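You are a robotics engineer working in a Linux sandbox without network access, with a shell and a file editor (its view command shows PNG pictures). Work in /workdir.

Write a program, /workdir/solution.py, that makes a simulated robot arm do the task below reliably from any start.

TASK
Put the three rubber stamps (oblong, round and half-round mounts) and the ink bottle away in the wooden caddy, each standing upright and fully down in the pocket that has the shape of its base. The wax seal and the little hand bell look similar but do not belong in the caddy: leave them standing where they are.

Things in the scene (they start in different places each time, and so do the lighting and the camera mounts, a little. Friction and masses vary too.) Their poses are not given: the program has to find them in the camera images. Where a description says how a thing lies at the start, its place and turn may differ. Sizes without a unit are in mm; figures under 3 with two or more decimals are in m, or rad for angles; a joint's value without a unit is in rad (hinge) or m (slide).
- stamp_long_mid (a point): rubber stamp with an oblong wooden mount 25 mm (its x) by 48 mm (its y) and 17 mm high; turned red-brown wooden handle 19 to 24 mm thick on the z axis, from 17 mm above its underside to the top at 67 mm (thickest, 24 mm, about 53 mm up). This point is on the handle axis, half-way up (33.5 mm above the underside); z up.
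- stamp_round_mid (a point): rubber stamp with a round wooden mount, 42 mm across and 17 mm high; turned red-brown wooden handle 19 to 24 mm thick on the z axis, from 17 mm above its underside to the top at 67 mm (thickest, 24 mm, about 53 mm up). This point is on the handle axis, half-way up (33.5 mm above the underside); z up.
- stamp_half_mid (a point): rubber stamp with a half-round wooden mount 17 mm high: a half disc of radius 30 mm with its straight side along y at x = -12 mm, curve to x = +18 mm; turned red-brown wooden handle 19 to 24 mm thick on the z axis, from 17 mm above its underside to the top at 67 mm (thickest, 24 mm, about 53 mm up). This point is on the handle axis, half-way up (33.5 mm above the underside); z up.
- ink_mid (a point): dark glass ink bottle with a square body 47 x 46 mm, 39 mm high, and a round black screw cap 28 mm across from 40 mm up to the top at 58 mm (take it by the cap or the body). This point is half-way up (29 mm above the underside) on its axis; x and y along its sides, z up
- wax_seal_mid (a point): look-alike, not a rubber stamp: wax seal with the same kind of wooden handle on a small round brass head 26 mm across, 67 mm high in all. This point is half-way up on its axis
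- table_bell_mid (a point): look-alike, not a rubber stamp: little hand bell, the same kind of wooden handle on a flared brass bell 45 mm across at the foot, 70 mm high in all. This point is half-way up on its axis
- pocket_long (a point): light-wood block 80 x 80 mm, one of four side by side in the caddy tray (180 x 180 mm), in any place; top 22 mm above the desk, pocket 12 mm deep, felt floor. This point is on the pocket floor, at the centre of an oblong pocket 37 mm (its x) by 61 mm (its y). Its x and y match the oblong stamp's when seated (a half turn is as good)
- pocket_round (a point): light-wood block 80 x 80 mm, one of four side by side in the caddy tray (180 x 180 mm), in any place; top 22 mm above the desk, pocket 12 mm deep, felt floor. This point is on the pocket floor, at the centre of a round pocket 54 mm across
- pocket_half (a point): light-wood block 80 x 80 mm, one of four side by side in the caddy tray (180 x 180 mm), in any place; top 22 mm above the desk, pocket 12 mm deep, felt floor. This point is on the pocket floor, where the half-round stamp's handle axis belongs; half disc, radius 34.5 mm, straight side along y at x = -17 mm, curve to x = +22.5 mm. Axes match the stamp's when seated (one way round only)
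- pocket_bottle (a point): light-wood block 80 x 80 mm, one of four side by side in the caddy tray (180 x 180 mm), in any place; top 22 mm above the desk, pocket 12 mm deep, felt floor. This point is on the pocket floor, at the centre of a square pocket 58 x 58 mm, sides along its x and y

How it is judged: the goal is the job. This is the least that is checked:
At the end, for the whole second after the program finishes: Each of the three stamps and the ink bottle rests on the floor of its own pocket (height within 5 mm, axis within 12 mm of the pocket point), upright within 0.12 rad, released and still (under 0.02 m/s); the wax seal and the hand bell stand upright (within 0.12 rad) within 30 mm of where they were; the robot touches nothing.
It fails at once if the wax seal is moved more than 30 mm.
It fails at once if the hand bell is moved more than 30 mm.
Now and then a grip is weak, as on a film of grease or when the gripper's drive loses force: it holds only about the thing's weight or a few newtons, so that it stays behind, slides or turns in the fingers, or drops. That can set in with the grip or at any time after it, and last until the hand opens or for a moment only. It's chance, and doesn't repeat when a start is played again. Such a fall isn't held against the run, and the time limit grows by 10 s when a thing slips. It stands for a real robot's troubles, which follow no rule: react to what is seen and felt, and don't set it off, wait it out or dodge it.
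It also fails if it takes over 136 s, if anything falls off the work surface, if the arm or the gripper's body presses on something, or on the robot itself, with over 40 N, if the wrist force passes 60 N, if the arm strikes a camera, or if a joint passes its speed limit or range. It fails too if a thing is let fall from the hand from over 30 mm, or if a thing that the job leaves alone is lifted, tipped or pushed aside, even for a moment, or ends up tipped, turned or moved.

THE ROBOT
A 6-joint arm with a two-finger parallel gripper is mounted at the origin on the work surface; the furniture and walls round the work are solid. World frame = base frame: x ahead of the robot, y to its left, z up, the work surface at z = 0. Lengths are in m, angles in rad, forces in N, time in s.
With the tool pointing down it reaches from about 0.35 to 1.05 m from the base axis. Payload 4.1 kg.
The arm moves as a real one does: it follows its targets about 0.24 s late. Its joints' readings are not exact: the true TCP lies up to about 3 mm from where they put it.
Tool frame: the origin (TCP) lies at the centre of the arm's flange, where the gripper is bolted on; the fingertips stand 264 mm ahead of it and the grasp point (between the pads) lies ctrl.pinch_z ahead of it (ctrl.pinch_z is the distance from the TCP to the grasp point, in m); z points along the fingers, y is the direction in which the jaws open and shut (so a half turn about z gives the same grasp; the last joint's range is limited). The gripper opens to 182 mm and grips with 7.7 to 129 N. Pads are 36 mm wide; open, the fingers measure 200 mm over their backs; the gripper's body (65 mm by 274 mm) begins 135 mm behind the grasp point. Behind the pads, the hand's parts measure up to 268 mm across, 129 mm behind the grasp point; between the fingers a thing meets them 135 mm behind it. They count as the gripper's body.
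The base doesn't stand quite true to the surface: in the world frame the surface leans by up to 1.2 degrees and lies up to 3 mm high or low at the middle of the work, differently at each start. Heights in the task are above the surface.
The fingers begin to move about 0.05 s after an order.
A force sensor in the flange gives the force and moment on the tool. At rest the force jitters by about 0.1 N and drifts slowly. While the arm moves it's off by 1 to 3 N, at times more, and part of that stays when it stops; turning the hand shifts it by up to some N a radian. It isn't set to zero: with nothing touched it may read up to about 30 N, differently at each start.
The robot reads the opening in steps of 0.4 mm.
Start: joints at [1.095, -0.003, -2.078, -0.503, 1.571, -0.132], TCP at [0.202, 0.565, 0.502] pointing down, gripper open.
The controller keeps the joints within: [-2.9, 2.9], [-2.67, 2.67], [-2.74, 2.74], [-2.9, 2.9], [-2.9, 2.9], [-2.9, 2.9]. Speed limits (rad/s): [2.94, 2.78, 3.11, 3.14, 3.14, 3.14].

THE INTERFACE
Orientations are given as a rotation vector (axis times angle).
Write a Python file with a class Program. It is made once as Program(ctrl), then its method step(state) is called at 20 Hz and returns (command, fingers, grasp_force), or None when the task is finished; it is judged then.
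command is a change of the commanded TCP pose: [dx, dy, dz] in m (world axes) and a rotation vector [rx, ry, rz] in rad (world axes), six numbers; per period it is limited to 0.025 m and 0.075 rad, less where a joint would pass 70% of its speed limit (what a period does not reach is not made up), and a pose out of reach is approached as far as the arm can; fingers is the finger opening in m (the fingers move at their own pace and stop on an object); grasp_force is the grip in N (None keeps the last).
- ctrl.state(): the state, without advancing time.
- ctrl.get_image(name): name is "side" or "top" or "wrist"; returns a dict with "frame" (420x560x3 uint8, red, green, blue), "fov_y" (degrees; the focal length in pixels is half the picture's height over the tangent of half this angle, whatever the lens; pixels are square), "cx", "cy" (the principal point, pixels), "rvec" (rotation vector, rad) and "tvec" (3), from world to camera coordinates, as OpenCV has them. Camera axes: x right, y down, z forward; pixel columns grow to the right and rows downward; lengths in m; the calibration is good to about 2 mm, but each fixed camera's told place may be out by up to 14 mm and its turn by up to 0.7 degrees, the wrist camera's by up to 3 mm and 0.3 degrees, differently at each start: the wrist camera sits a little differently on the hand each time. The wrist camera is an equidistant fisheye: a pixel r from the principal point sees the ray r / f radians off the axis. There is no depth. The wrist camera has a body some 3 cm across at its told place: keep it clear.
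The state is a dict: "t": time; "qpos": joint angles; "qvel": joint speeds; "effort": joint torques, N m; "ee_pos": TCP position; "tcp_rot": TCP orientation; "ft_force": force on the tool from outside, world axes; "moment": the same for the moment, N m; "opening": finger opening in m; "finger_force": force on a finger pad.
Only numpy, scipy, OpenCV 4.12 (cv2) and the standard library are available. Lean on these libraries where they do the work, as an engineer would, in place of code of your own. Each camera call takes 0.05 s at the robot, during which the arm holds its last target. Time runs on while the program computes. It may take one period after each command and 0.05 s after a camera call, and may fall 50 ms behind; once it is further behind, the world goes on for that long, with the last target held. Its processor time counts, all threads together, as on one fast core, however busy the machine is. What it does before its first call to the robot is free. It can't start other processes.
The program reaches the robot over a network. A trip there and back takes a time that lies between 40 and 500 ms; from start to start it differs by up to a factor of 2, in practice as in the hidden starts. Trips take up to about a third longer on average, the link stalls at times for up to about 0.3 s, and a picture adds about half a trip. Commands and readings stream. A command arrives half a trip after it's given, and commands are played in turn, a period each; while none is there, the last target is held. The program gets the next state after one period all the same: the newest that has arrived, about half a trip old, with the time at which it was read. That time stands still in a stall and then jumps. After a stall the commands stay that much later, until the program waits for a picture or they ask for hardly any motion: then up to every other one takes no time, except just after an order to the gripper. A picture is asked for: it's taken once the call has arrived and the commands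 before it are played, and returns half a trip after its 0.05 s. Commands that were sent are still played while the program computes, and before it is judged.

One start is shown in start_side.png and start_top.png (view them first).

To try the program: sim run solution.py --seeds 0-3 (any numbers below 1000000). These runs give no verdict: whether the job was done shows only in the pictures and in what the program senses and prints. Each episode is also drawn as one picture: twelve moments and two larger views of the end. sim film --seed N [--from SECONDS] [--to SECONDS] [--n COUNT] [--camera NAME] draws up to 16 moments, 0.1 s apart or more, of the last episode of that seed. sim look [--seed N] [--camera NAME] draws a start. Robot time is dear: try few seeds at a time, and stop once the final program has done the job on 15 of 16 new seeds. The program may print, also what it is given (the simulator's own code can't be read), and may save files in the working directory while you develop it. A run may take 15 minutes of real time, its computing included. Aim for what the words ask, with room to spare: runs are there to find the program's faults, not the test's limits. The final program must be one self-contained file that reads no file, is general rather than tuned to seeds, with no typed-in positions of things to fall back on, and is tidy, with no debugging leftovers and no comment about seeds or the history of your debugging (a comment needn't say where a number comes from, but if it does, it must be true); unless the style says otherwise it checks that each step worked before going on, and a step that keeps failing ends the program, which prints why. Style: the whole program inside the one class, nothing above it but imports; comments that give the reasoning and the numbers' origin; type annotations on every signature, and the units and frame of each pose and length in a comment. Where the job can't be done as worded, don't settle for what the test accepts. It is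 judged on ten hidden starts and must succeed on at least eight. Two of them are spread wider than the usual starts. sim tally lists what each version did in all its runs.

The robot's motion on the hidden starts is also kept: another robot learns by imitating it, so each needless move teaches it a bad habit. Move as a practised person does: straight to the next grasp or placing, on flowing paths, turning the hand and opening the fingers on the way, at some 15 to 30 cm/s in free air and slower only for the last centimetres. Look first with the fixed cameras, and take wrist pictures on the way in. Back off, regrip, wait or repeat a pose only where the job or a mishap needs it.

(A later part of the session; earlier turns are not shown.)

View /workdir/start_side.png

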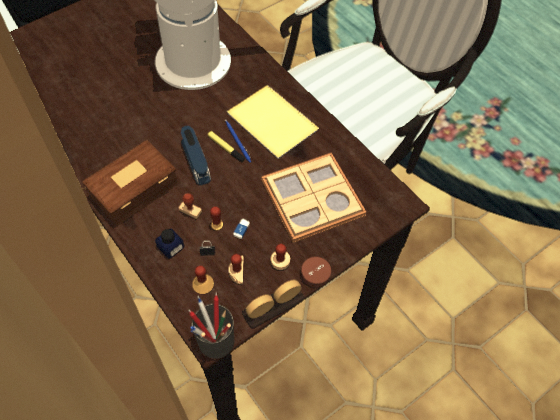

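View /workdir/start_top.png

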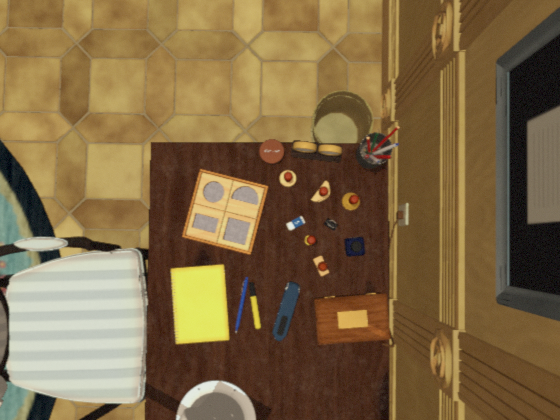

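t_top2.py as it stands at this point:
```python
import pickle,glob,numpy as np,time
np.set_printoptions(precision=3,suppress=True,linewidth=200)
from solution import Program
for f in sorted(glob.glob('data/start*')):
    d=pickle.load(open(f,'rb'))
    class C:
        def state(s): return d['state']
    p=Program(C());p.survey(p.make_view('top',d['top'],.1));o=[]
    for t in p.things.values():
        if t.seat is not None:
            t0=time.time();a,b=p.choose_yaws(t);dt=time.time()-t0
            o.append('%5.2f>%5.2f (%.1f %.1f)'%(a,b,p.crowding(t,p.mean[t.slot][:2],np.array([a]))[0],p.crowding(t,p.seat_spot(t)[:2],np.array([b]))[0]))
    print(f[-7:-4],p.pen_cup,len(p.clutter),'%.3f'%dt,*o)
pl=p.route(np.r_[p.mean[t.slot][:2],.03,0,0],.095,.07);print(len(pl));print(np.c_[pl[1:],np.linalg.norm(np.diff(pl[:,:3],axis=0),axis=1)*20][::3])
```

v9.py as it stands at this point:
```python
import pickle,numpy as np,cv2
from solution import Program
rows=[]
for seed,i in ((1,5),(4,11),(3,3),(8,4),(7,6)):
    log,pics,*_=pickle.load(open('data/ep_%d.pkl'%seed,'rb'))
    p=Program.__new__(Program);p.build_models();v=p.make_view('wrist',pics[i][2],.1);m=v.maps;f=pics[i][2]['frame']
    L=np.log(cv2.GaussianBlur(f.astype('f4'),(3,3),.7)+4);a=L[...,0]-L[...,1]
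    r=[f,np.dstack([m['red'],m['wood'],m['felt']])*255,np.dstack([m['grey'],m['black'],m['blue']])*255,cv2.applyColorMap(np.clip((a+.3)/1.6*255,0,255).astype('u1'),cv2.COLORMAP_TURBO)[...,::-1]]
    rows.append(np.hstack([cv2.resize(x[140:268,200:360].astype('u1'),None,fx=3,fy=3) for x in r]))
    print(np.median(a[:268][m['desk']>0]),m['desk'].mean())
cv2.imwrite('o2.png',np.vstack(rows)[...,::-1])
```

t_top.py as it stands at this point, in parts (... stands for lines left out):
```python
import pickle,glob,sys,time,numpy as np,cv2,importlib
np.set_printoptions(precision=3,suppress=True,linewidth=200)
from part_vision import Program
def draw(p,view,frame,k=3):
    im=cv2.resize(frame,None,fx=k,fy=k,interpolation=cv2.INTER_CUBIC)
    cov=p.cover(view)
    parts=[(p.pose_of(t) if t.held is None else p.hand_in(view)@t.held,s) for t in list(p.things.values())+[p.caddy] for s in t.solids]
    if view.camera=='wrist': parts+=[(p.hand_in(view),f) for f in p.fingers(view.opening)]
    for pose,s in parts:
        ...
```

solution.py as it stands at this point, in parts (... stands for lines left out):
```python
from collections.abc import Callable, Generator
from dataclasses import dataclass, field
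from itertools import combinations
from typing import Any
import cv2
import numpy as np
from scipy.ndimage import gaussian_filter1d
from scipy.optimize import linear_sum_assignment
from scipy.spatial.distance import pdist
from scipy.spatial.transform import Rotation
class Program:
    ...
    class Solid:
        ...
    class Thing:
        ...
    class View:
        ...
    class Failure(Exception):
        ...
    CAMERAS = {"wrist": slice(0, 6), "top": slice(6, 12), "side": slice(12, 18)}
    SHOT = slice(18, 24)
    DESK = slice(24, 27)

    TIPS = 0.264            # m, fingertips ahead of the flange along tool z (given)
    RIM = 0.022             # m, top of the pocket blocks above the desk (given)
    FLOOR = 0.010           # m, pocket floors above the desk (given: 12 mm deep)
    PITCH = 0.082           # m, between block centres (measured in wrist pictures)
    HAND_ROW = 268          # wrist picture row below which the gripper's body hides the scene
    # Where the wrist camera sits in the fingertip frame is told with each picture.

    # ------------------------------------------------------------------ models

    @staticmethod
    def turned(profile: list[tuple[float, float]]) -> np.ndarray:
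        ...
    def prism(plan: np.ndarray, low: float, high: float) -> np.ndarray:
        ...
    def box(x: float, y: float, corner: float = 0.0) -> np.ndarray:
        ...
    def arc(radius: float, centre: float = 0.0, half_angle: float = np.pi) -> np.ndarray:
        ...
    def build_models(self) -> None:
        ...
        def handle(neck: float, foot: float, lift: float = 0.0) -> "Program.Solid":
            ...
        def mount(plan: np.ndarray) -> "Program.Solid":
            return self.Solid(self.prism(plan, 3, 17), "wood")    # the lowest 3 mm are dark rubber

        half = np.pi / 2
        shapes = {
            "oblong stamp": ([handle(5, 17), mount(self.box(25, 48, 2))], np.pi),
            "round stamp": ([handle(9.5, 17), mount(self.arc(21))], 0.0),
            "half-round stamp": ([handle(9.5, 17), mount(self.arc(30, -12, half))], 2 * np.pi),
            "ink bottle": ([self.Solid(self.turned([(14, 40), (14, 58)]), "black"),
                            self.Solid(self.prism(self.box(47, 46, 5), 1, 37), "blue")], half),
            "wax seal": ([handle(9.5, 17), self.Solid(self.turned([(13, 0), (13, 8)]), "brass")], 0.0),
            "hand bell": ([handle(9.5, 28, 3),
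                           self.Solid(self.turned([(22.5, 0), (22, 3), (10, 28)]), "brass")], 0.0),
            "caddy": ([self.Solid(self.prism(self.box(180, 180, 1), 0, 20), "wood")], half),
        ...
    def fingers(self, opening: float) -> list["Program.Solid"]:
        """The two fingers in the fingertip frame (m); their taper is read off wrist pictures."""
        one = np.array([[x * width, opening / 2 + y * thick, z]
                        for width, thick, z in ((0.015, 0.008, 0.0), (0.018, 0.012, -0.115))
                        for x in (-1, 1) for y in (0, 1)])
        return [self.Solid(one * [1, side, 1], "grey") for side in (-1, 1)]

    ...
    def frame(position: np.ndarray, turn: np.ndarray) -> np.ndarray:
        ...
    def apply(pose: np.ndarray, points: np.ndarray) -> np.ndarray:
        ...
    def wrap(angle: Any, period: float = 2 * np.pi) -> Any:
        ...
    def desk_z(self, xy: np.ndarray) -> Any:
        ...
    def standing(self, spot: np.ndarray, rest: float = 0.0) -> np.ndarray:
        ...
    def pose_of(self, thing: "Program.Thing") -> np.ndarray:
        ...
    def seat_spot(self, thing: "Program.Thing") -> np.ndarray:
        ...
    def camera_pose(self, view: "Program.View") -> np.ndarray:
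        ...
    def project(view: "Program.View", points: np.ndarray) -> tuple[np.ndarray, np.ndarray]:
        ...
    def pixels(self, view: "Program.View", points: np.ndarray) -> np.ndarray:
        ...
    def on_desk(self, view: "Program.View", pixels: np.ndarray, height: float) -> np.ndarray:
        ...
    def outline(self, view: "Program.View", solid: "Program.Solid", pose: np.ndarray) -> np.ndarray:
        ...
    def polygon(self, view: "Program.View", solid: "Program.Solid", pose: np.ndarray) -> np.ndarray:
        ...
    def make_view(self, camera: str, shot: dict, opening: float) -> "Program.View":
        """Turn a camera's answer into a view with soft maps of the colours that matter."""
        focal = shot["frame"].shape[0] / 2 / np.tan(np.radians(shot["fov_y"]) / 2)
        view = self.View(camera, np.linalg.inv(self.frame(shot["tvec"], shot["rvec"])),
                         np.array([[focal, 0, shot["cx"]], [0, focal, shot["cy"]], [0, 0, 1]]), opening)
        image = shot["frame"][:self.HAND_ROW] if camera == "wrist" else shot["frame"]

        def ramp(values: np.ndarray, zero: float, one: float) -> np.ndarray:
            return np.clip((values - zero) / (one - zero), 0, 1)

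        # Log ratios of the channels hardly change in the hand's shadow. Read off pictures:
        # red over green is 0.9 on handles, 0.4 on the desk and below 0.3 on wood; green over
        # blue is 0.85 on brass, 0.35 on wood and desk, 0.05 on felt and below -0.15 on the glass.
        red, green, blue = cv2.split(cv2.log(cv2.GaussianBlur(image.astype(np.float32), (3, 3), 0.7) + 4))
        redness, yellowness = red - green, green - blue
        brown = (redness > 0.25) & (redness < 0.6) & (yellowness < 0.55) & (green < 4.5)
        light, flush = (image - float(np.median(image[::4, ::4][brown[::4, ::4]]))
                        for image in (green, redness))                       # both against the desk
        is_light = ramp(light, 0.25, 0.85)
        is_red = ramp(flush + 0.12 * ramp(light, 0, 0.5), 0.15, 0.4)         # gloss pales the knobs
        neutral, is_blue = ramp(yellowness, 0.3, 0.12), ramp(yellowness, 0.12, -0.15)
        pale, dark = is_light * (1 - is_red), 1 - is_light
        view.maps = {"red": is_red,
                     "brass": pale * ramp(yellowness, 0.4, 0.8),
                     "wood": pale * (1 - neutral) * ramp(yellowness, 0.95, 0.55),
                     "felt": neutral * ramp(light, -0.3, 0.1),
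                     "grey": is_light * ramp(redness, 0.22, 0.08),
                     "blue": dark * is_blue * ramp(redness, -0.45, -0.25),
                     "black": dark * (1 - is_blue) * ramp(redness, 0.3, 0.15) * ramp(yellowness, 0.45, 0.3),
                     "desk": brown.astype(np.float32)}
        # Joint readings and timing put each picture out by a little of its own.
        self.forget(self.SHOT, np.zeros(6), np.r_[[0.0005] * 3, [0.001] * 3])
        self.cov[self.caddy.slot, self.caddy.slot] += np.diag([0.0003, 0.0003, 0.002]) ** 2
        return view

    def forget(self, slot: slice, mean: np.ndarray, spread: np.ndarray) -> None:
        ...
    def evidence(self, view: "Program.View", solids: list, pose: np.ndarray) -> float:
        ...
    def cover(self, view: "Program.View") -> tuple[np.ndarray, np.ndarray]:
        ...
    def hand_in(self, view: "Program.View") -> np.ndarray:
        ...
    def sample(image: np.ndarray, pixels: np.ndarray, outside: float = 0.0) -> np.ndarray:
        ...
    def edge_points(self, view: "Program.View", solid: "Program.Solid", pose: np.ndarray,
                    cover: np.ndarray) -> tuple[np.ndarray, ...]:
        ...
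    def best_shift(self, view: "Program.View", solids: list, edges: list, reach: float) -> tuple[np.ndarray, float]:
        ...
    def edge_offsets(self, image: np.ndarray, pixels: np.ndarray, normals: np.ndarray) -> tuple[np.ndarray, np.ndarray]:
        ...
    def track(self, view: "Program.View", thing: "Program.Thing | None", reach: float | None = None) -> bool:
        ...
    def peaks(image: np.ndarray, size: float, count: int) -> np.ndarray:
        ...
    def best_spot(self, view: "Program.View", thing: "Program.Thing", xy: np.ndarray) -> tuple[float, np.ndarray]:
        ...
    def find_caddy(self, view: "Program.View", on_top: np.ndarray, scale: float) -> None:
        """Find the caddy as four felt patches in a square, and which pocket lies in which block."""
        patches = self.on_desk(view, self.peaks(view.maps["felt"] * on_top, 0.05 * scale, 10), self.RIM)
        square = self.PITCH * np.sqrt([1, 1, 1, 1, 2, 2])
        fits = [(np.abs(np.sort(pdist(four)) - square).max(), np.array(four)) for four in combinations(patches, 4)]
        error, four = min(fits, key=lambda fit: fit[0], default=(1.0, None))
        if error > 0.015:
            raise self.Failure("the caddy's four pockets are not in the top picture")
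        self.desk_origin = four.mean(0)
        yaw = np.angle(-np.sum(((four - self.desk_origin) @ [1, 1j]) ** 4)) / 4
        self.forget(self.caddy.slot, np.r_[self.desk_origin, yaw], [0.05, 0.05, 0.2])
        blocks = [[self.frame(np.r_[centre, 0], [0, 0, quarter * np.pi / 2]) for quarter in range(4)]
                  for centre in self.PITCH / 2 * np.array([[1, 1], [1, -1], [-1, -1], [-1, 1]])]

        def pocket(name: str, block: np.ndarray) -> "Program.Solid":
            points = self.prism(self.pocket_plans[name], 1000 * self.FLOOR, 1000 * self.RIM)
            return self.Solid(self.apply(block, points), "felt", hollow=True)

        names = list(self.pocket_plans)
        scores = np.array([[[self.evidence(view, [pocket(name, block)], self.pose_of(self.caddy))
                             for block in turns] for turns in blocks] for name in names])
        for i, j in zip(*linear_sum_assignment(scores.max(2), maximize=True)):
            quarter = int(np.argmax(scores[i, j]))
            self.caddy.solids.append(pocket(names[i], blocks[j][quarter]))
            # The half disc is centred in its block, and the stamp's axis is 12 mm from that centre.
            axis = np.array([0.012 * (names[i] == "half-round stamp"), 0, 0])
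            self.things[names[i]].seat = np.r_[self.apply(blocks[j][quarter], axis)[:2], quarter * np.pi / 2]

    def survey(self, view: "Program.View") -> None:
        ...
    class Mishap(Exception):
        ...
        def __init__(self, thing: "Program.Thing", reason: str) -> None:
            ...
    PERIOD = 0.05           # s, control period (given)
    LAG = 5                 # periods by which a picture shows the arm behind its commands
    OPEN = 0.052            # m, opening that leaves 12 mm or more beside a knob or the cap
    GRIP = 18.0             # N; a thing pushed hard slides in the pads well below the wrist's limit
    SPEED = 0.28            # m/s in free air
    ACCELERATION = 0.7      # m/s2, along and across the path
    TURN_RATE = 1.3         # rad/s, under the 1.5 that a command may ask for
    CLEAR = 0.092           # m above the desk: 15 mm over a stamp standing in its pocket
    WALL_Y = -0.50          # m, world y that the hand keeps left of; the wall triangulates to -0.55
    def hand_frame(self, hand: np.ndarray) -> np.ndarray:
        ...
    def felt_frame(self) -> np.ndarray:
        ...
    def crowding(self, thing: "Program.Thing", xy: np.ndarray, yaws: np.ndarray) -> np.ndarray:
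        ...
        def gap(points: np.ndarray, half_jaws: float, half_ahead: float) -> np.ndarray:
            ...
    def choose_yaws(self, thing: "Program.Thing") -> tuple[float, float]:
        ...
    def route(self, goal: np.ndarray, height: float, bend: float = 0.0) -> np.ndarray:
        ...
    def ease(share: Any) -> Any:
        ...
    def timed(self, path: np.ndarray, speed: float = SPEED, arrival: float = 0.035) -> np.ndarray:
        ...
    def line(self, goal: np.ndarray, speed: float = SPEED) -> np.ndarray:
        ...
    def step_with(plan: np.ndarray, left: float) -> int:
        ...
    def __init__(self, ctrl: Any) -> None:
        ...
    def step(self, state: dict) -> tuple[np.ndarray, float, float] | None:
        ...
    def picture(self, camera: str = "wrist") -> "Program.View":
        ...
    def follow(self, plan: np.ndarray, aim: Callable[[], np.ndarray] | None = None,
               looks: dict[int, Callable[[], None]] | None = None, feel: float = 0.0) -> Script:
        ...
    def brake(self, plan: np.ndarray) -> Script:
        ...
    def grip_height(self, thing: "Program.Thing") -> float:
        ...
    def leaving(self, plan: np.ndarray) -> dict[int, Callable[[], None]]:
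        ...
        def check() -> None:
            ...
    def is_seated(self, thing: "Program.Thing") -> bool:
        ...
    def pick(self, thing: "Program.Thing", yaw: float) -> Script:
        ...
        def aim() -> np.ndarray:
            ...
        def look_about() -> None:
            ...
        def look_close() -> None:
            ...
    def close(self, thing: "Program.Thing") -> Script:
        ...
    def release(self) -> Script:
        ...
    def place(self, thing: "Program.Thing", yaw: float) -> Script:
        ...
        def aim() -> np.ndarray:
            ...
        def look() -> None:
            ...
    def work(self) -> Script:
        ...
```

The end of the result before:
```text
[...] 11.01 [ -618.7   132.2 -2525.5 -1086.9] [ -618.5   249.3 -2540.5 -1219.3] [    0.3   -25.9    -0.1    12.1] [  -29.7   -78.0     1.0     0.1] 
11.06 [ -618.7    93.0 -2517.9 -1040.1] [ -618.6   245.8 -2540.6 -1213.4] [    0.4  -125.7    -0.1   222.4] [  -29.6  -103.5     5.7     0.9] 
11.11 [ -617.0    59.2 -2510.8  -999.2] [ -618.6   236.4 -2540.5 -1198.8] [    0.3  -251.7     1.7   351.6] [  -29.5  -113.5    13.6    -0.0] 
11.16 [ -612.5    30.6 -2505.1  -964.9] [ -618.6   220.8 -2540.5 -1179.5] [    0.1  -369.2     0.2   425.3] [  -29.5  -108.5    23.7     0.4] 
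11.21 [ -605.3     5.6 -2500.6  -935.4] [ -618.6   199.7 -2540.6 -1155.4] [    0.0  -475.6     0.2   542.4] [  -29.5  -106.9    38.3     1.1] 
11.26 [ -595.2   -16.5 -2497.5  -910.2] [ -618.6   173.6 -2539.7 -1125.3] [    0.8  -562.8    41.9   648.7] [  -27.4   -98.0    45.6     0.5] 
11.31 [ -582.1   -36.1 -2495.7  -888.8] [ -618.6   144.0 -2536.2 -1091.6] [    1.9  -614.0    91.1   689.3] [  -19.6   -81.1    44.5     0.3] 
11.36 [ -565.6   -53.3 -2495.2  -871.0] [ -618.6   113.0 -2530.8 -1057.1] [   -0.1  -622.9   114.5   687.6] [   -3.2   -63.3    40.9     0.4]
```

```bash
cd /workdir; python3 - <<'E'
s=open('part_vision.py').read()
def rep(a,b):
    global s
    assert s.count(a)==1,(s.count(a),a)
    s=s.replace(a,b)
rep('ramp(light, 0, 0.5), 0.15, 0.4) ','ramp(light, 0, 0.5), 0.08, 0.33)')
rep('ramp(yellowness, 0.12, -0.15)','ramp(yellowness, 0.06, -0.18)')
rep('''                     "grey": is_light * ramp(redness, 0.22, 0.08),
''','')
s=s.replace('"felt"','"grey"')
open('part_vision.py','w').write(s)
E
cat part_vision.py part_motion.py > solution.py
cat > replay.py <<'E'
import pickle,glob,sys,numpy as np,cv2
np.set_printoptions(precision=2,suppress=True,linewidth=220)
from solution import Program
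def replay(f,P=Program,hook=None):
    log,pics,notes,snap=pickle.load(open(f,'rb'))
    class C:
        def state(s): return log[0][0]
    p=P(C());p.tips_in_camera=np.linalg.inv(p.make_view('wrist',pics[0][2],.18).pose)@p.felt_frame()
    p.survey(p.make_view('top',pics[1][2],.18));cur=1;out=[]
    for (k,name,ok,q,m),sn in zip(notes,snap):
        if k<=1: continue
        for n,t in p.things.items():
            if sn[n][0]!=t.rest: p.forget(t.slot,p.seat_spot(t),[.003,.003,.1])
            t.rest,t.held=sn[n][:2]
        if k!=cur: cur=k;v=p.make_view(pics[k][0],pics[k][2],log[pics[k][1]][0]['opening'])
        t=None if name=='fingers' else p.caddy if name=='caddy' else p.things[name]
        p.quality=None;b=p.mean.copy();ci=np.linalg.inv(p.cov);r=p.track(v,t)
        d=p.mean-b
        out.append((k,name,ok,r,p.quality,p.last_fit.copy() if r else None,d@ci@d,p.mean[p.SHOT].copy()))
        if hook: hook(p,v,pics[k][2]['frame'],out[-1])
    return p,out
if __name__=='__main__':
    for f in sorted(glob.glob('data/ep_*.pkl')):
        if f.endswith('_0.pkl'): continue
        p,out=replay(f)
        print(f,'wrist',p.mean[:6]*1e3,'desk',p.mean[p.DESK]*1e3)
        for o in out:
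            if o[4] and (not o[3] or min(o[4])<0.7): print('     ',o[:5])
E
export OMP_NUM_THREADS=1 OPENBLAS_NUM_THREADS=1; python3 replay.py; python3 t_top2.py | head -24 | cut -c1-60
cat > cal.py <<'E'
from replay import *
def mk(pitch,size,top,low):
    class P(Program):
        PITCH=pitch
        def build_models(s):
            super().build_models();s.caddy.solids[0].points=s.prism(s.box(size,size,1),low,top)
    return P
for a in [(.081,180,20,0),(.082,180,20,0),(.0825,180,20,0),(.083,180,20,0),(.084,180,20,0),(.082,180,16,0),(.082,180,24,0),(.082,180,20,4),(.082,179,20,0)]:
    c=[];n=[];z=[];bias=[];w=[]
    for s in (2,4,5,6):
        p,out=replay('data/ep_%d.pkl'%s,mk(*a));z.append(p.mean[24]*1e3);w.append(p.mean[:6]*1e3)
        for o in out:
            if o[3]:
                c.append(o[6])
                if o[1]=='caddy': n.append(np.sum((o[5].reshape(-1,3)/[.3,.3,.7])**2));bias.append(o[5][2::3])
    print(a,'chi %.0f nuis %.0f'%(sum(c),sum(n)),np.array(z),np.mean(bias,0),np.mean(w,0))
E
python3 cal.py
```

```text
data/ep_1.pkl wrist [ 2.25 -0.51  0.37 -2.95  1.49  2.01] desk [ -0.39 -16.79  -2.48]
      (2, 'caddy', True, True, [0.4, 0.85, 0.95, 0.95, 0.97])
      (2, 'fingers', True, True, [1.0, 0.65])
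      (3, 'caddy', True, True, [0.67, 0.87, 0.98, 0.92, 0.85])
      (4, 'caddy', True, True, [0.62, 0.95, 0.92, 0.96, 0.85])
      (5, 'caddy', True, True, [0.69, 0.83, 0.96, 0.82])
data/ep_2.pkl wrist [ 0.77 -1.32 -0.77 -2.41 -3.98  1.35] desk [ 2.92  2.26 13.5 ]
      (2, 'fingers', True, True, [1.0, 0.63])
      (5, 'caddy', True, True, [1.0, 0.5, 0.89, 0.92])
      (9, 'caddy', True, True, [0.65, 0.92])
data/ep_3.pkl wrist [ 0.53  0.81  1.47 -2.65 -0.18  0.35] desk [-0.85 19.06  4.49]
data/ep_4.pkl wrist [ 0.79  1.31 -0.21 -2.68 -1.6   3.97] desk [  0.93 -10.54  -2.53]
      (2, 'fingers', False, False, [0.68, 0.42])
      (6, 'caddy', True, True, [0.66, 0.79, 0.83, 0.69, 0.83])
      (8, 'round stamp', True, True, [0.69, 1.0])
      (9, 'caddy', True, True, [0.27, 0.69, 0.8])
      (11, 'caddy', True, True, [1.0, 0.88, 1.0, 0.5, 0.92])
      (11, 'oblong stamp', False, True, [0.61, 1.0])
data/ep_5.pkl wrist [-0.24  1.96  1.87 -3.94 -0.21  0.41] desk [ 0.58  0.23 13.08]
      (2, 'hand bell', True, True, [0.67, 0.82])
      (9, 'caddy', True, True, [0.5, 0.83, 0.13, 0.78])
      (12, 'caddy', True, False, [0.17])
      (13, 'caddy', True, True, [0.94, 0.67, 0.98, 0.89, 0.83])
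data/ep_6.pkl wrist [-0.52  0.24  1.77 -1.35  1.16  4.85] desk [  2.54 -13.21   1.25]
      (6, 'caddy', True, True, [0.69, 0.7, 0.9, 0.86, 0.36])
      (9, 'caddy', True, True, [0.96, 0.56])
      (10, 'caddy', True, True, [1.0, 0.69, 1.0, 0.75])
      (12, 'caddy', True, True, [0.53, 0.86, 0.6])
data/ep_7.pkl wrist [ 1.65  0.48  1.14 -0.32 -2.11  2.92] desk [ 5.02  8.72 15.42]
      (5, 'caddy', True, True, [0.67, 0.94])
      (6, 'caddy', True, True, [0.85, 0.81, 0.96, 0.61, 0.82])
data/ep_8.pkl wrist [ 1.21 -0.01  0.21 -2.86  0.28 -1.25] desk [-0.02 -1.38 -4.37]
000 (371, 153) 720 0.011  1.02> 0.74 (1.0 0.0) -0.24>-0.24 (
001 (359, 139) 701 0.010  1.23> 0.50 (0.0 0.0)  1.23> 1.23 (
002 (361, 143) 687 0.009  1.30> 1.46 (0.0 0.0)  1.23> 1.23 (
003 (365, 143) 746 0.008  1.16>-0.38 (0.6 0.0)  1.23> 1.23 (
004 (360, 154) 697 0.008  0.74> 2.08 (0.0 0.0)  1.23> 1.23 (
005 (362, 148) 683 0.008  1.23> 2.67 (0.0 0.0)  0.88> 0.88 (
006 (364, 145) 748 0.009  1.51> 1.94 (0.0 0.0)  2.06> 2.06 (
007 (355, 139) 720 0.007  0.60> 0.52 (0.0 0.0)  1.44> 1.44 (
008 (360, 149) 671 0.008  0.81>-0.69 (0.0 0.0)  1.23> 1.23 (
009 (371, 147) 691 0.009  1.23> 0.26 (0.0 0.0)  0.67> 0.67 (
010 (352, 145) 749 0.010  1.23> 1.74 (0.0 0.0)  0.74> 0.74 (
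011 (367, 156) 696 0.007  1.23>-0.09 (0.0 0.0)  1.23> 1.23 (
012 (362, 151) 706 0.009 -0.38>-0.39 (2.2 0.0)  1.23> 1.23 (
013 (367, 137) 786 0.008  2.13> 0.84 (0.0 0.0)  1.23> 1.23 (
014 (364, 151) 675 0.008  1.23> 2.55 (0.0 0.0)  1.23> 1.23 (
015 (369, 145) 635 0.007  1.79>-0.09 (0.0 0.0)  1.23> 1.23 (
016 (367, 144) 701 0.007  1.23> 0.46 (0.0 0.0)  1.58> 1.58 (
017 (366, 140) 978 0.007  1.02> 0.65 (0.0 0.0)  1.79> 1.79 (
018 (366, 150) 682 0.007  1.23> 0.61 (0.0 0.0)  0.74> 0.74 (
019 (359, 148) 745 0.008 -0.24>-0.86 (3.2 0.0)  1.23> 1.23 (
020 (356, 144) 869 0.008  1.23>-0.18 (0.0 0.0)  2.06> 2.06 (
021 (361, 157) 814 0.008  1.23> 1.48 (0.0 0.0)  1.23> 1.23 (
022 (365, 158) 668 0.008  1.58> 2.05 (0.0 0.0)  0.67> 0.67 (
023 (356, 151) 716 0.008  1.23> 2.38 (0.0 0.0)  1.23> 1.23 (
Traceback (most recent call last):
  File "/workdir/cal.py", line 11, in <module>
    p,out=replay('data/ep_%d.pkl'%s,mk(*a));z.append(p.mean[24]*1e3);w.append(p.mean[:6]*1e3)
          ~~~~~~^^^^^^^^^^^^^^^^^^^^^^^^^^^
  File "/workdir/replay.py", line 9, in replay
    p.survey(p.make_view('top',pics[1][2],.18));cur=1;out=[]
    ~~~~~~~~^^^^^^^^^^^^^^^^^^^^^^^^^^^^^^^^^^^
  File "/workdir/solution.py", line 476, in survey
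    self.find_caddy(view, on_top, scale)
    ~~~~~~~~~~~~~~~^^^^^^^^^^^^^^^^^^^^^
  File "/workdir/solution.py", line 447, in find_caddy
    raise self.Failure("the caddy's four pockets are not in the top picture")
solution.Program.Failure: the caddy's four pockets are not in the top picture
```

```bash
cd /workdir; python3 - <<'E'
s=open('part_vision.py').read()
def rep(a,b):
    global s
    assert s.count(a)==1,(s.count(a),a)
    s=s.replace(a,b)
rep('if error > 0.015:','if error > 0.025:               # the half disc is some 11 mm off its block\'s centre')
rep('view.maps = {"red": is_red,','view.maps = {"red": is_red, "light": ramp(light, 0.1, 0.6),')
rep('0, 20), "wood")], half)','0, 20), "light")], half)')
open('part_vision.py','w').write(s)
E
cat part_vision.py part_motion.py > solution.py; export OMP_NUM_THREADS=1 OPENBLAS_NUM_THREADS=1; python3 cal.py; python3 replay.py
```

```text
(0.081, 180, 20, 0) chi 343 nuis 399 [4.94 2.91 2.7  4.76] [-1.36 -0.05 -0.08  0.05 -0.09] [ 0.28  0.53  0.94 -2.76 -1.57  2.46]
(0.082, 180, 20, 0) chi 258 nuis 192 [2.91 0.97 0.52 2.69] [-0.77  0.08  0.09  0.19  0.08] [ 0.18  0.52  0.69 -2.73 -1.08  2.52]
(0.0825, 180, 20, 0) chi 267 nuis 167 [ 1.85 -0.04 -0.47  1.71] [-0.47  0.15  0.16  0.26  0.16] [ 0.11  0.51  0.55 -2.77 -0.8   2.55]
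(0.083, 180, 20, 0) chi 307 nuis 192 [ 0.89 -1.07 -1.59  0.74] [-0.18  0.23  0.25  0.33  0.24] [ 0.05  0.5   0.44 -2.81 -0.51  2.53]
(0.084, 180, 20, 0) chi 491 nuis 390 [-1.21 -3.09 -3.72 -1.31] [0.39 0.36 0.41 0.48 0.4 ] [-0.07  0.48  0.23 -2.77  0.04  2.53]
(0.082, 180, 16, 0) chi 263 nuis 119 [3.56 1.52 1.23 3.45] [-0.05  0.07  0.06  0.19  0.05] [ 0.19  0.53  0.76 -2.69 -1.18  2.27]
(0.082, 180, 24, 0) chi 262 nuis 543 [ 2.19  0.38 -0.08  2.  ] [-1.46  0.09  0.09  0.19  0.1 ] [ 0.15  0.5   0.65 -2.85 -0.93  2.69]
(0.082, 180, 20, 4) chi 274 nuis 192 [2.86 0.88 0.54 2.59] [-0.68  0.08  0.07  0.19  0.08] [ 0.17  0.54  0.68 -2.66 -1.05  2.5 ]
(0.082, 179, 20, 0) chi 261 nuis 153 [3.1  1.11 0.71 2.89] [-0.4   0.07  0.07  0.19  0.06] [ 0.18  0.52  0.72 -2.75 -1.1   2.56]
data/ep_1.pkl wrist [ 2.26 -0.52  0.34 -3.07  1.43  2.04] desk [ -0.69 -13.55  -3.  ]
      (2, 'fingers', True, True, [1.0, 0.65])
data/ep_2.pkl wrist [ 0.75 -1.31 -0.75 -2.4  -3.91  1.25] desk [ 2.91  2.44 13.17]
      (2, 'fingers', True, True, [1.0, 0.63])
      (5, 'caddy', True, True, [1.0, 0.5, 0.89, 0.92])
data/ep_3.pkl wrist [ 0.55  0.77  1.48 -2.83 -0.25  0.38] desk [-0.91 17.73  6.8 ]
data/ep_4.pkl wrist [ 0.7   1.22 -0.15 -3.15 -1.16  3.89] desk [  0.97 -10.61  -3.89]
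      (2, 'fingers', False, False, [0.68, 0.42])
      (6, 'caddy', True, True, [0.99, 0.81, 0.83, 0.62, 0.83])
      (8, 'round stamp', True, True, [0.69, 1.0])
      (9, 'caddy', True, True, [0.81, 0.69, 0.81])
      (11, 'caddy', True, True, [0.98, 0.88, 1.0, 0.5, 0.92])
      (11, 'oblong stamp', False, True, [0.61, 0.97])
data/ep_5.pkl wrist [-0.19  1.93  1.87 -4.05 -0.51  0.07] desk [ 0.52 -0.43 12.79]
      (2, 'hand bell', True, True, [0.67, 0.82])
      (9, 'caddy', True, True, [0.97, 0.83, 0.13, 0.78])
      (13, 'caddy', True, True, [0.98, 0.65, 0.98, 0.91, 0.83])
data/ep_6.pkl wrist [-0.55  0.25  1.8  -1.3   1.28  4.85] desk [  2.69 -13.45   0.66]
      (6, 'caddy', True, True, [1.0, 0.7, 0.9, 0.86, 0.31])
      (9, 'caddy', True, True, [1.0, 0.56])
      (12, 'caddy', True, True, [0.98, 0.83, 0.6])
data/ep_7.pkl wrist [ 1.63  0.5   1.15 -0.27 -2.03  2.99] desk [ 5.09  9.07 14.43]
      (6, 'caddy', True, True, [0.9, 0.81, 0.96, 0.59, 0.81])
data/ep_8.pkl wrist [ 1.18  0.01  0.21 -2.8   0.39 -1.25] desk [ 0.05 -1.35 -6.14]
```

```bash
cd /workdir; sed -i 's/0, 20), "light")/0, 16), "light")/; s/PITCH = 0.082  /PITCH = 0.0823 /' part_vision.py; cat part_vision.py part_motion.py > solution.py; cat > cal2.py <<'E'
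from replay import *
class NoF(Program):
    def track(s,v,t,reach=None):
        return False if t is None else super().track(v,t,reach)
def tip(p): w=p.mean[:6];return (w[:3]+np.cross(w[3:],[0.006,0.021,0.253]))*1e3
for s in (2,4,5,6,7):
    a,_=replay('data/ep_%d.pkl'%s);b,_=replay('data/ep_%d.pkl'%s,NoF)
    print(s,tip(a),tip(b),a.mean[24:27]*1e3,b.mean[24:27]*1e3)
    for t in a.things.values():
        if t.rest: e=a.mean[t.slot]-a.seat_spot(t);print('    ',t.name,e[:2]*1e3,a.wrap(e[2],t.period) if t.period else '')
E
export OMP_NUM_THREADS=1 OPENBLAS_NUM_THREADS=1; python3 cal2.py
cat > v10.py <<'E'
from replay import *
from t_top import draw
ims=[]
def hook(p,v,fr,o):
    if (seed,o[0]) in want and o[1]==want[seed,o[0]]: ims.append(draw(p,v,fr[:280],4)[400:,700:1600])
want={(5,9):'caddy',(6,6):'ink bottle',(4,8):'round stamp',(4,2):'fingers',(6,9):'caddy',(6,7):'caddy'}
for seed in (4,5,6): replay('data/ep_%d.pkl'%seed,hook=hook)
ims+=[0*ims[0]]
cv2.imwrite('o.png',np.vstack([np.hstack(ims[i:i+2]) for i in range(0,len(ims)-1,2)])[...,::-1])
E
sed -i 's/from part_vision/from solution/' t_top.py; python3 v10.py
```

View /workdir/o.png

```text
2 [-0.29 -0.7  -0.76] [-0.08 -2.9  -0.4 ] [ 2.98  2.32 13.25] [ 1.89  1.57 15.04]
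     oblong stamp [0.78 2.61] 0.003947534943977038
     round stamp [0.66 0.27] 
     half-round stamp [-0.89  1.  ] 0.007411731110948061
     ink bottle [ 0.28 -1.29] 0.002002282465544125
4 [ 0.32  2.01 -0.25] [0.26 0.02 0.21] [  0.93 -10.16  -3.78] [-0.02 -9.3  -3.31]
     oblong stamp [-0.19  0.49] -0.0031786602032672917
     round stamp [0.06 0.26] 
     half-round stamp [0.76 0.82] 0.020852822192896525
5 [-0.33  2.97  1.75] [-0.5   1.66  0.72] [ 0.59  0.06 12.51] [ 1.44  1.39 13.6 ]
     oblong stamp [ 2.06 -0.79] -0.032603878380035756
     round stamp [1.   1.16] 
     half-round stamp [-0.06 -0.77] -0.000872592885594603
     ink bottle [ 1.16 -0.1 ] 0.019897468719947353
6 [-0.32  0.6   1.71] [-0.44 -1.06  0.72] [  2.86 -12.11   0.5 ] [  3.48 -11.64   2.44]
     oblong stamp [ 0.54 -0.66] -0.0016265593048034876
     round stamp [0.9  0.25] 
     half-round stamp [-0.26 -0.85] -0.16289864135880405
     ink bottle [-0.01 -0.1 ] 0.005099703197333216
7 [1.08 0.56 1.08] [ 0.92 -1.53  1.08] [ 4.97  9.06 14.71] [ 4.32 10.09 15.24]
     half-round stamp [-0.84 -0.03] -0.09823357817944878
```

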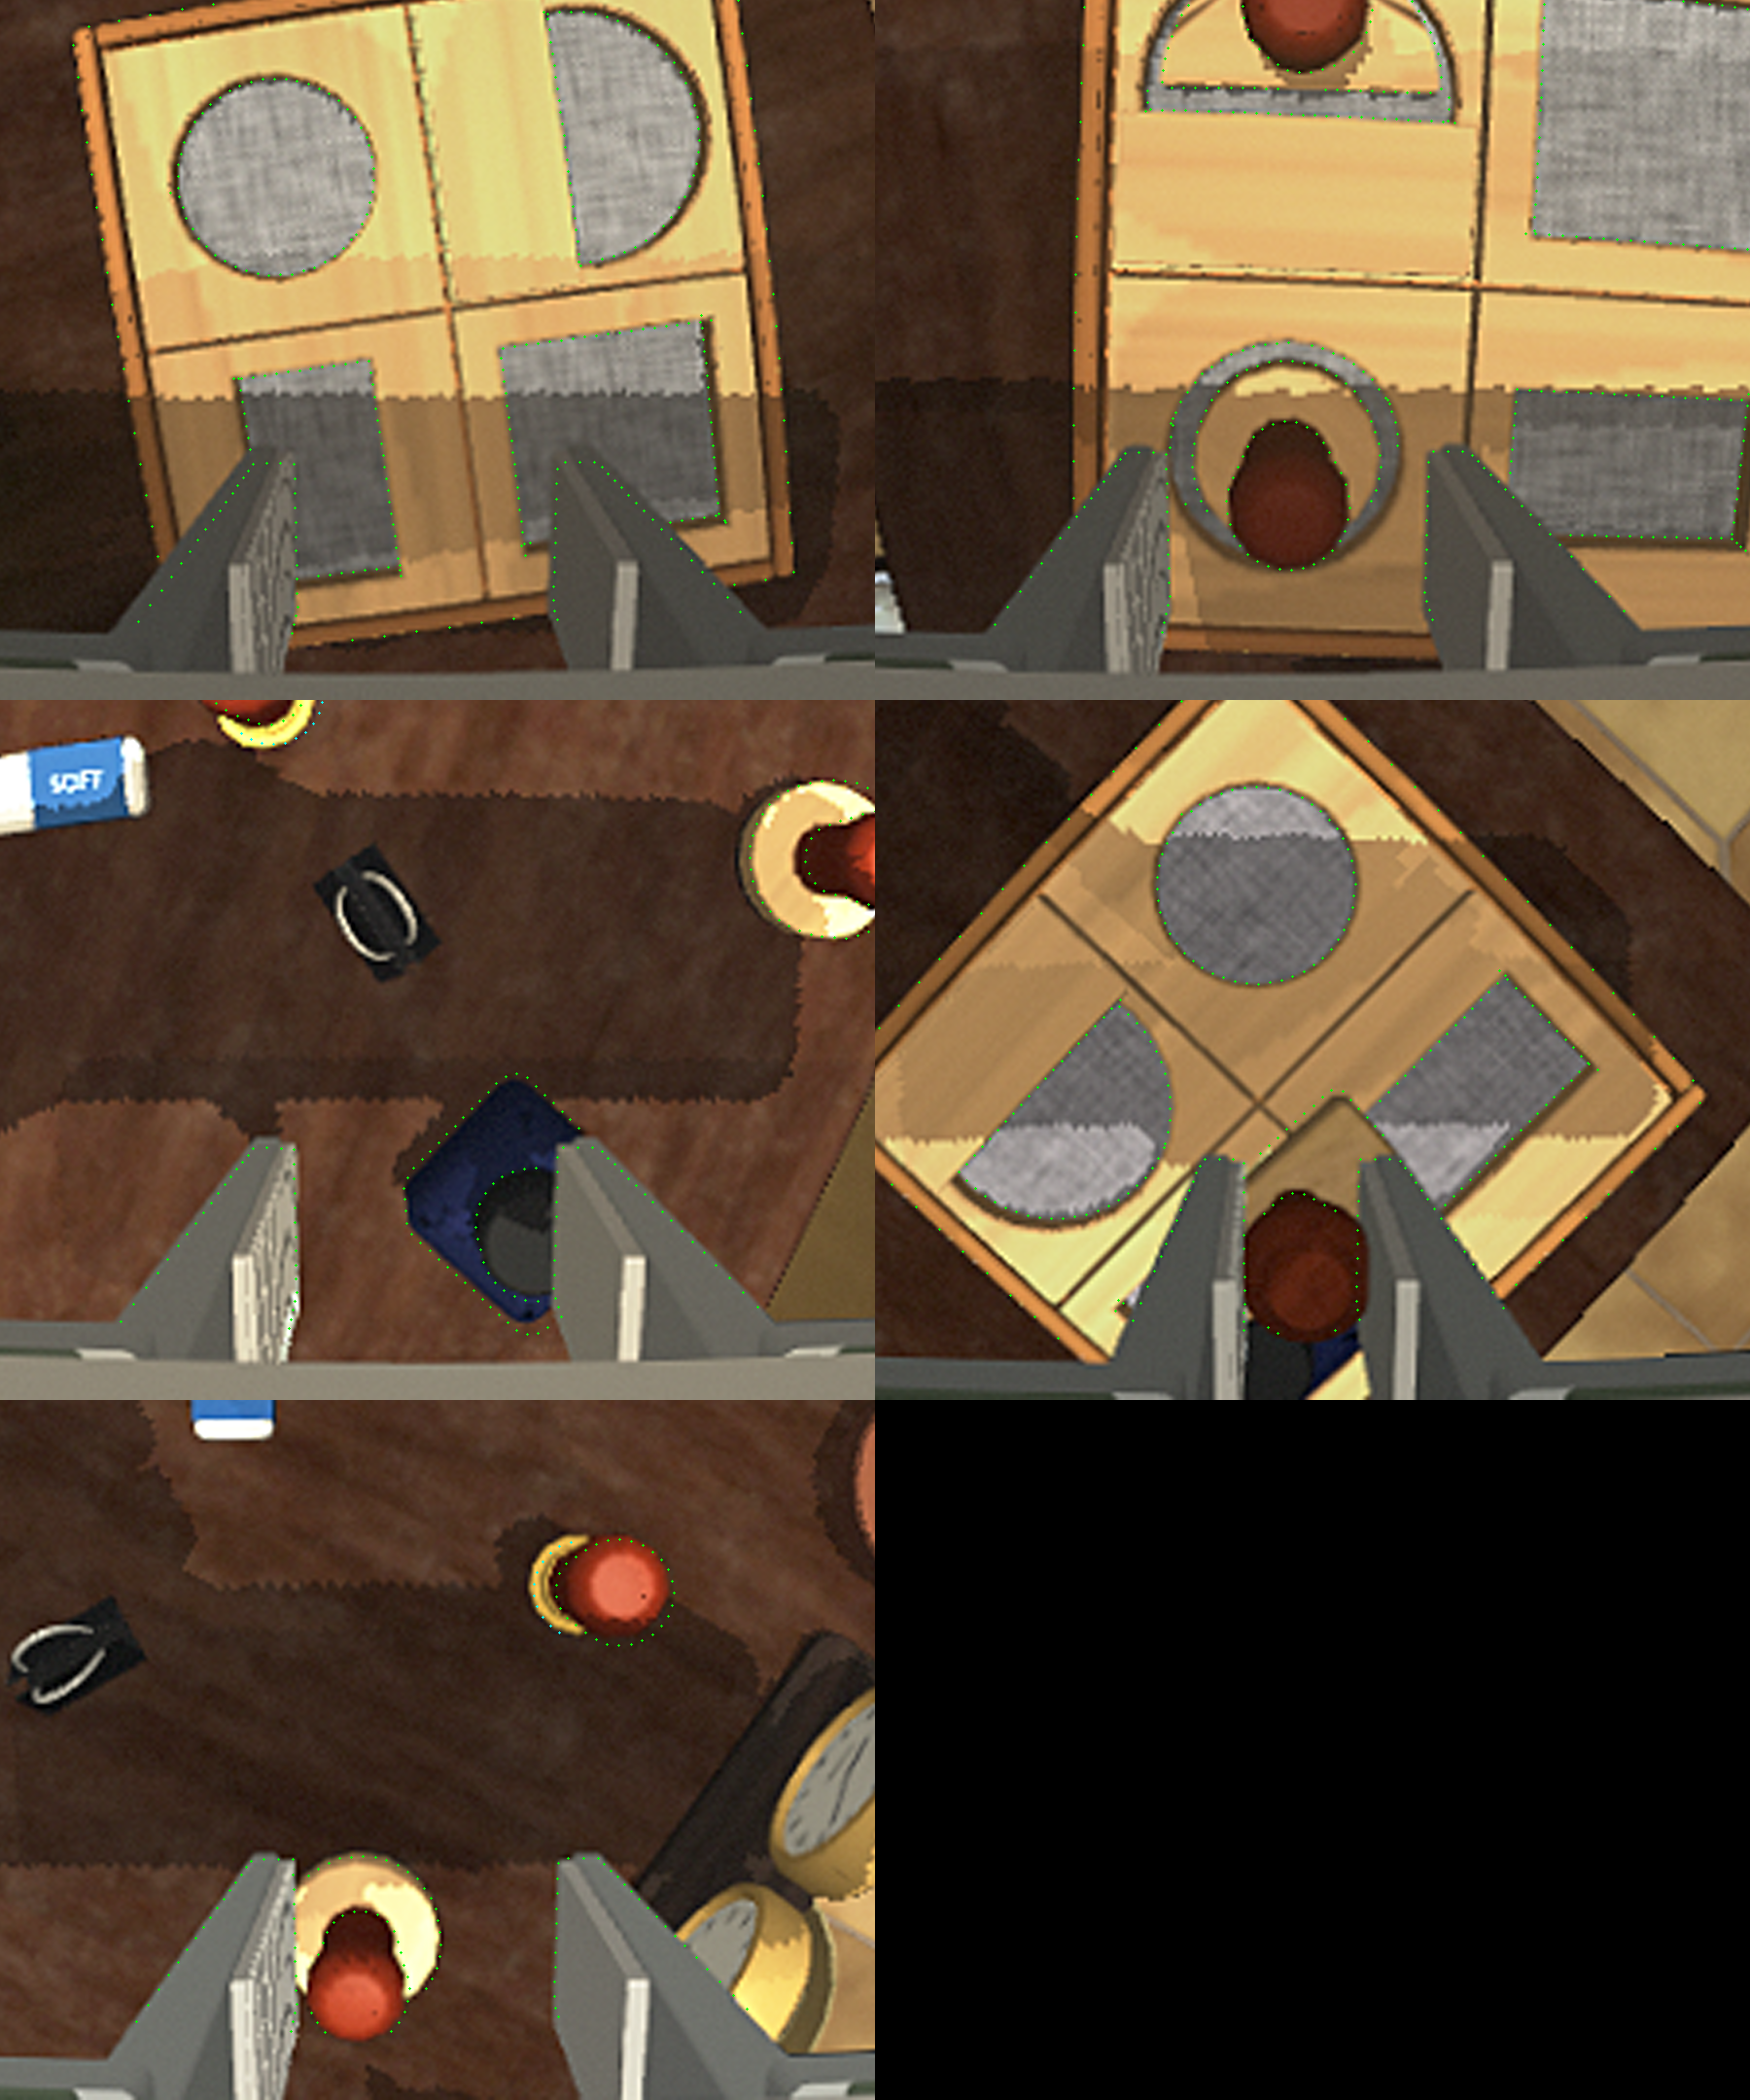

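```bash
cd /workdir; sed -i 's/((0.015, 0.008, 0.0)/((0.013, 0.008, 0.0)/' part_vision.py; cat part_vision.py part_motion.py > solution.py; export OMP_NUM_THREADS=1 OPENBLAS_NUM_THREADS=1; python3 cal2.py | grep -v '^  '
cat > v10.py <<'E'
from replay import *
from t_top import draw
ims=[]
for seed in (6,7):
    st={'n':0}
    def hook(p,v,fr,o):
        t=p.things['half-round stamp']
        if o[0]>2 and (o[1]==t.name or t.held is not None): ims.append(draw(p,v,fr[:280],5)[700:,1100:1700]);print(seed,o[:5],p.mean[t.slot])
    replay('data/ep_%d.pkl'%seed,hook=hook)
ims+=[0*ims[0]]*2
cv2.imwrite('o.png',np.vstack([np.hstack(ims[i:i+3]) for i in range(0,len(ims)-2,3)])[...,::-1])
E
python3 v10.py
```

View /workdir/o.png

```text
2 [-0.3   0.44 -2.34] [-0.09 -2.89 -0.4 ] [ 4.61  1.83 10.54] [ 1.89  1.63 15.02]
4 [ 0.28  2.88 -1.09] [0.26 0.02 0.22] [  1.71 -12.81  -5.65] [-0.01 -9.29 -3.35]
5 [-0.31  3.75  1.2 ] [-0.5   1.66  0.72] [ 0.92 -1.22  9.7 ] [ 1.44  1.5  13.57]
6 [-0.37  1.75  0.36] [-0.43 -1.07  0.72] [  4.09 -12.51  -3.32] [  3.48 -11.55   2.45]
7 [1.04 1.54 0.11] [ 0.93 -1.52  1.09] [ 6.07  9.11 11.35] [ 4.33 10.22 15.34]
6 (12, 'half-round stamp', True, True, [1.0, 1.0]) [ 0.481 -0.357  5.912]
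6 (13, 'caddy', True, True, [1.0, 0.82, 0.85, 1.0, 0.98]) [ 0.48  -0.356  5.913]
6 (14, 'half-round stamp', True, True, [1.0, 0.92]) [ 0.554  0.013 -0.224]
7 (3, 'half-round stamp', True, True, [1.0, 1.0]) [ 0.556 -0.144  3.993]
7 (4, 'caddy', True, True, [0.87, 0.96, 0.96, 0.9]) [ 0.558 -0.144  3.988]
7 (5, 'half-round stamp', True, True, [1.0, 0.84]) [ 0.572  0.077 -0.24 ]
```

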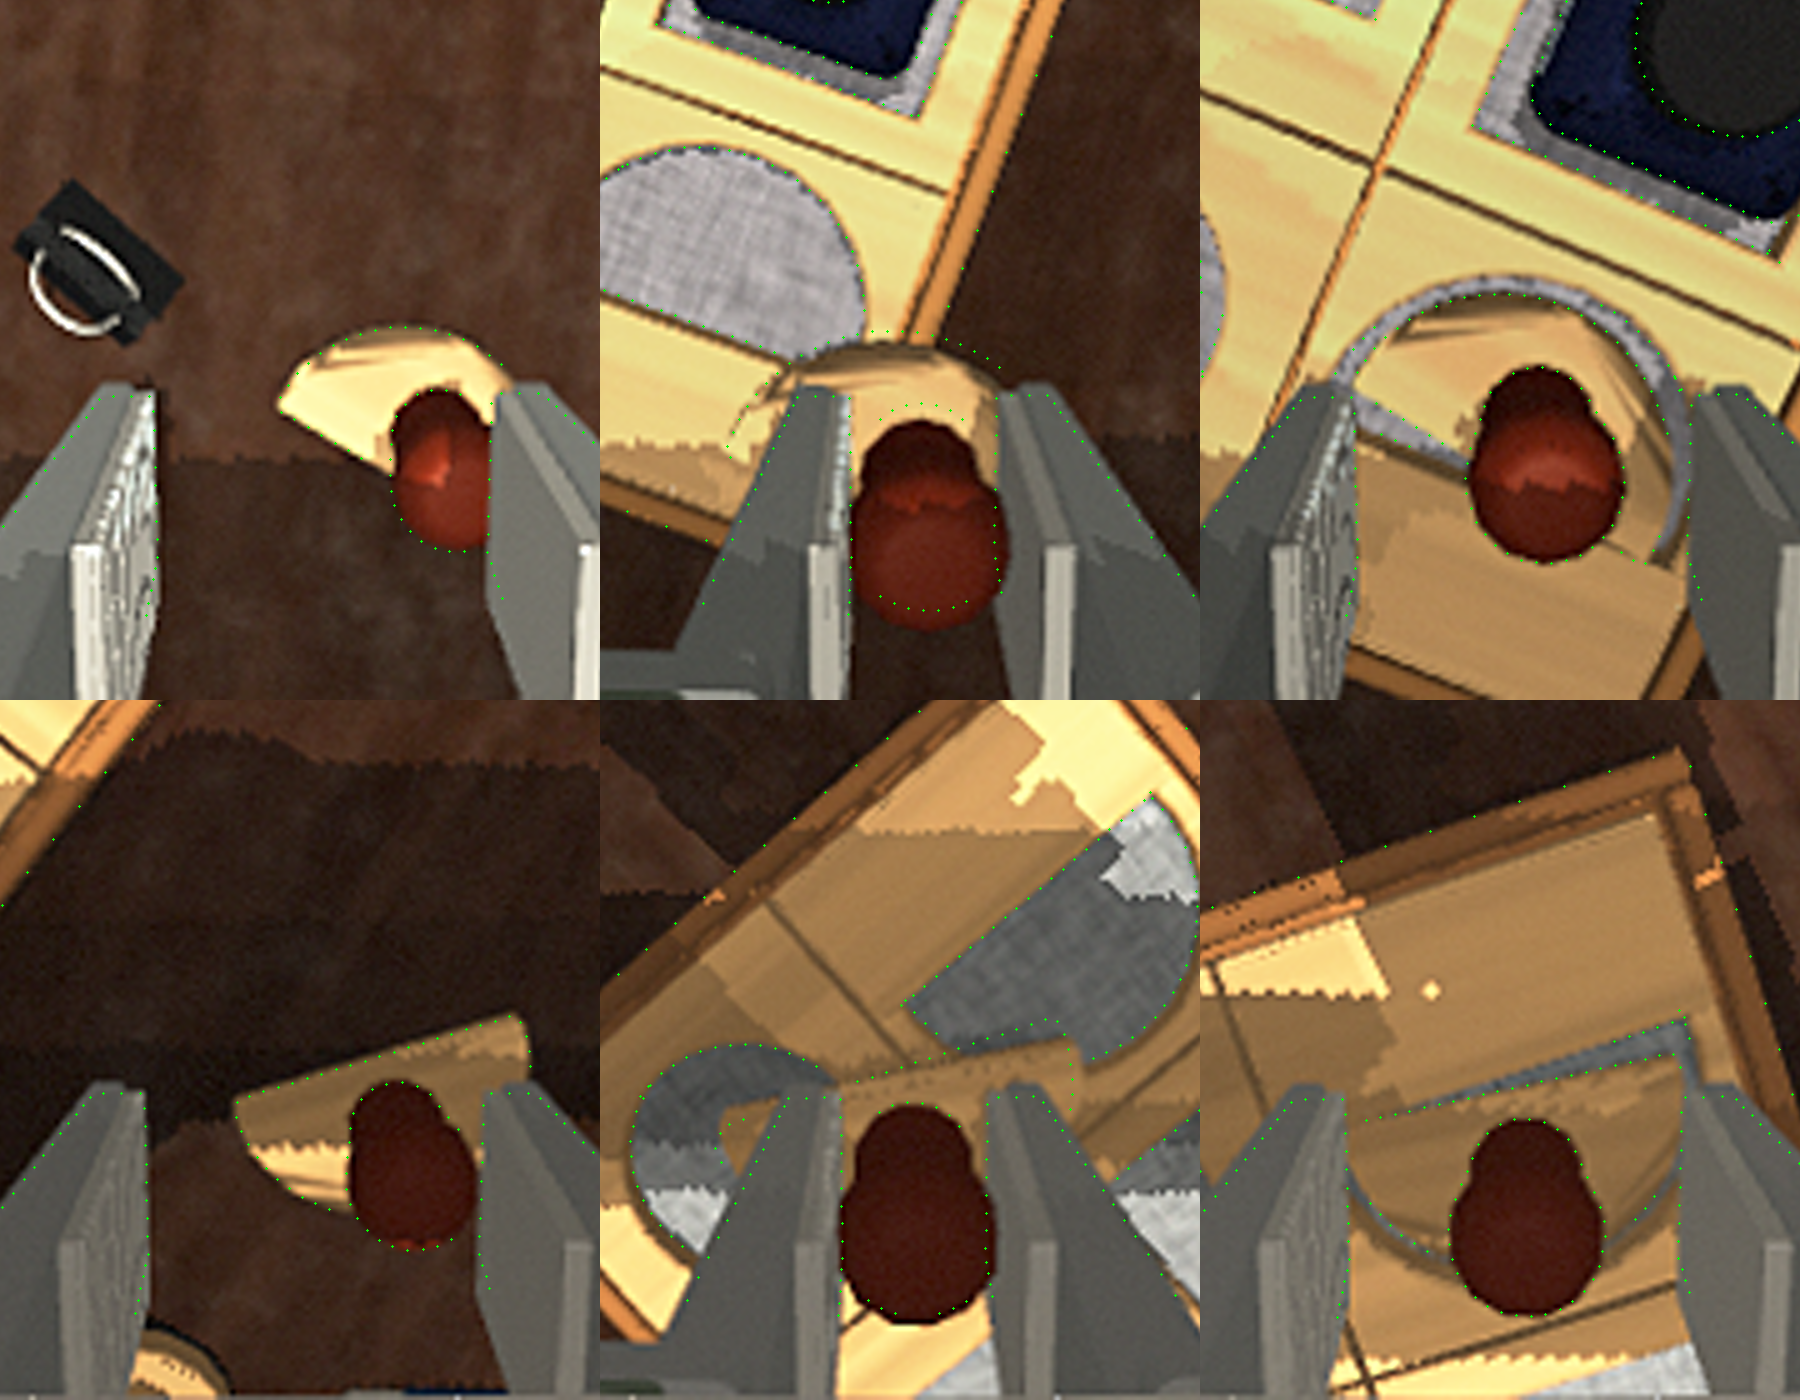

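```bash
cd /workdir; sed -i 's/((0.013, 0.008, 0.0)/((0.018, 0.008, 0.0)/' part_vision.py; cat part_vision.py part_motion.py > solution.py; export OMP_NUM_THREADS=1 OPENBLAS_NUM_THREADS=1; python3 cal2.py | grep -v '^  '
cat > twist.py <<'E'
from replay import *
rows=[]
for f in sorted(glob.glob('data/ep_*.pkl')):
    if f.endswith('_0.pkl'): continue
    log,pics,notes,snap=pickle.load(open(f,'rb'));p,_=replay(f);seen={}
    for n,sn in zip(notes,snap):
        for k,v in sn.items():
            if v[1] is not None: seen[k]=(v[1],log[pics[n[0]][1]][0]['opening'])
    for k,(h,w) in seen.items():
        t=p.things[k];e=p.mean[t.slot]-p.seat_spot(t)
        if t.period and t.rest: rows.append((k,round(np.degrees(np.arctan2(h[1,0],h[0,0]))%180,1),round(w*1e3,1),round(np.degrees(p.wrap(e[2],t.period)),1),f))
for r in sorted(rows): print(*r)
E
python3 twist.py
```

```text
2 [-0.27 -2.46  1.18] [-0.07 -2.89 -0.4 ] [ 0.94  4.03 19.  ] [ 1.9   1.36 14.93]
4 [0.33 0.63 0.81] [0.25 0.02 0.21] [-0.05 -3.99 -1.36] [-0.03 -9.19 -3.43]
5 [-0.32  1.87  1.64] [-0.51  1.67  0.72] [ 1.36  2.92 18.05] [ 1.44  1.42 13.73]
6 [-0.27 -1.17  3.22] [-0.44 -1.05  0.72] [  1.66 -12.1    6.13] [  3.48 -11.53   2.35]
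7 [ 1.1  -1.13  2.61] [ 0.92 -1.53  1.07] [ 3.36  9.7  20.13] [ 4.31 10.05 15.19]
half-round stamp 2.4 21.8 1.3 data/ep_4.pkl
half-round stamp 23.5 22.6 -9.4 data/ep_6.pkl
half-round stamp 82.0 22.2 0.4 data/ep_2.pkl
half-round stamp 154.2 22.2 0.0 data/ep_5.pkl
half-round stamp 161.6 22.6 -5.6 data/ep_7.pkl
ink bottle 22.9 26.0 0.2 data/ep_6.pkl
ink bottle 133.5 26.0 1.2 data/ep_5.pkl
ink bottle 148.4 26.0 0.1 data/ep_2.pkl
oblong stamp 17.6 23.0 0.1 data/ep_1.pkl
oblong stamp 29.4 23.0 -1.9 data/ep_5.pkl
oblong stamp 79.1 23.0 0.0 data/ep_4.pkl
oblong stamp 90.1 23.0 0.3 data/ep_2.pkl
oblong stamp 137.4 22.6 -0.2 data/ep_6.pkl
```

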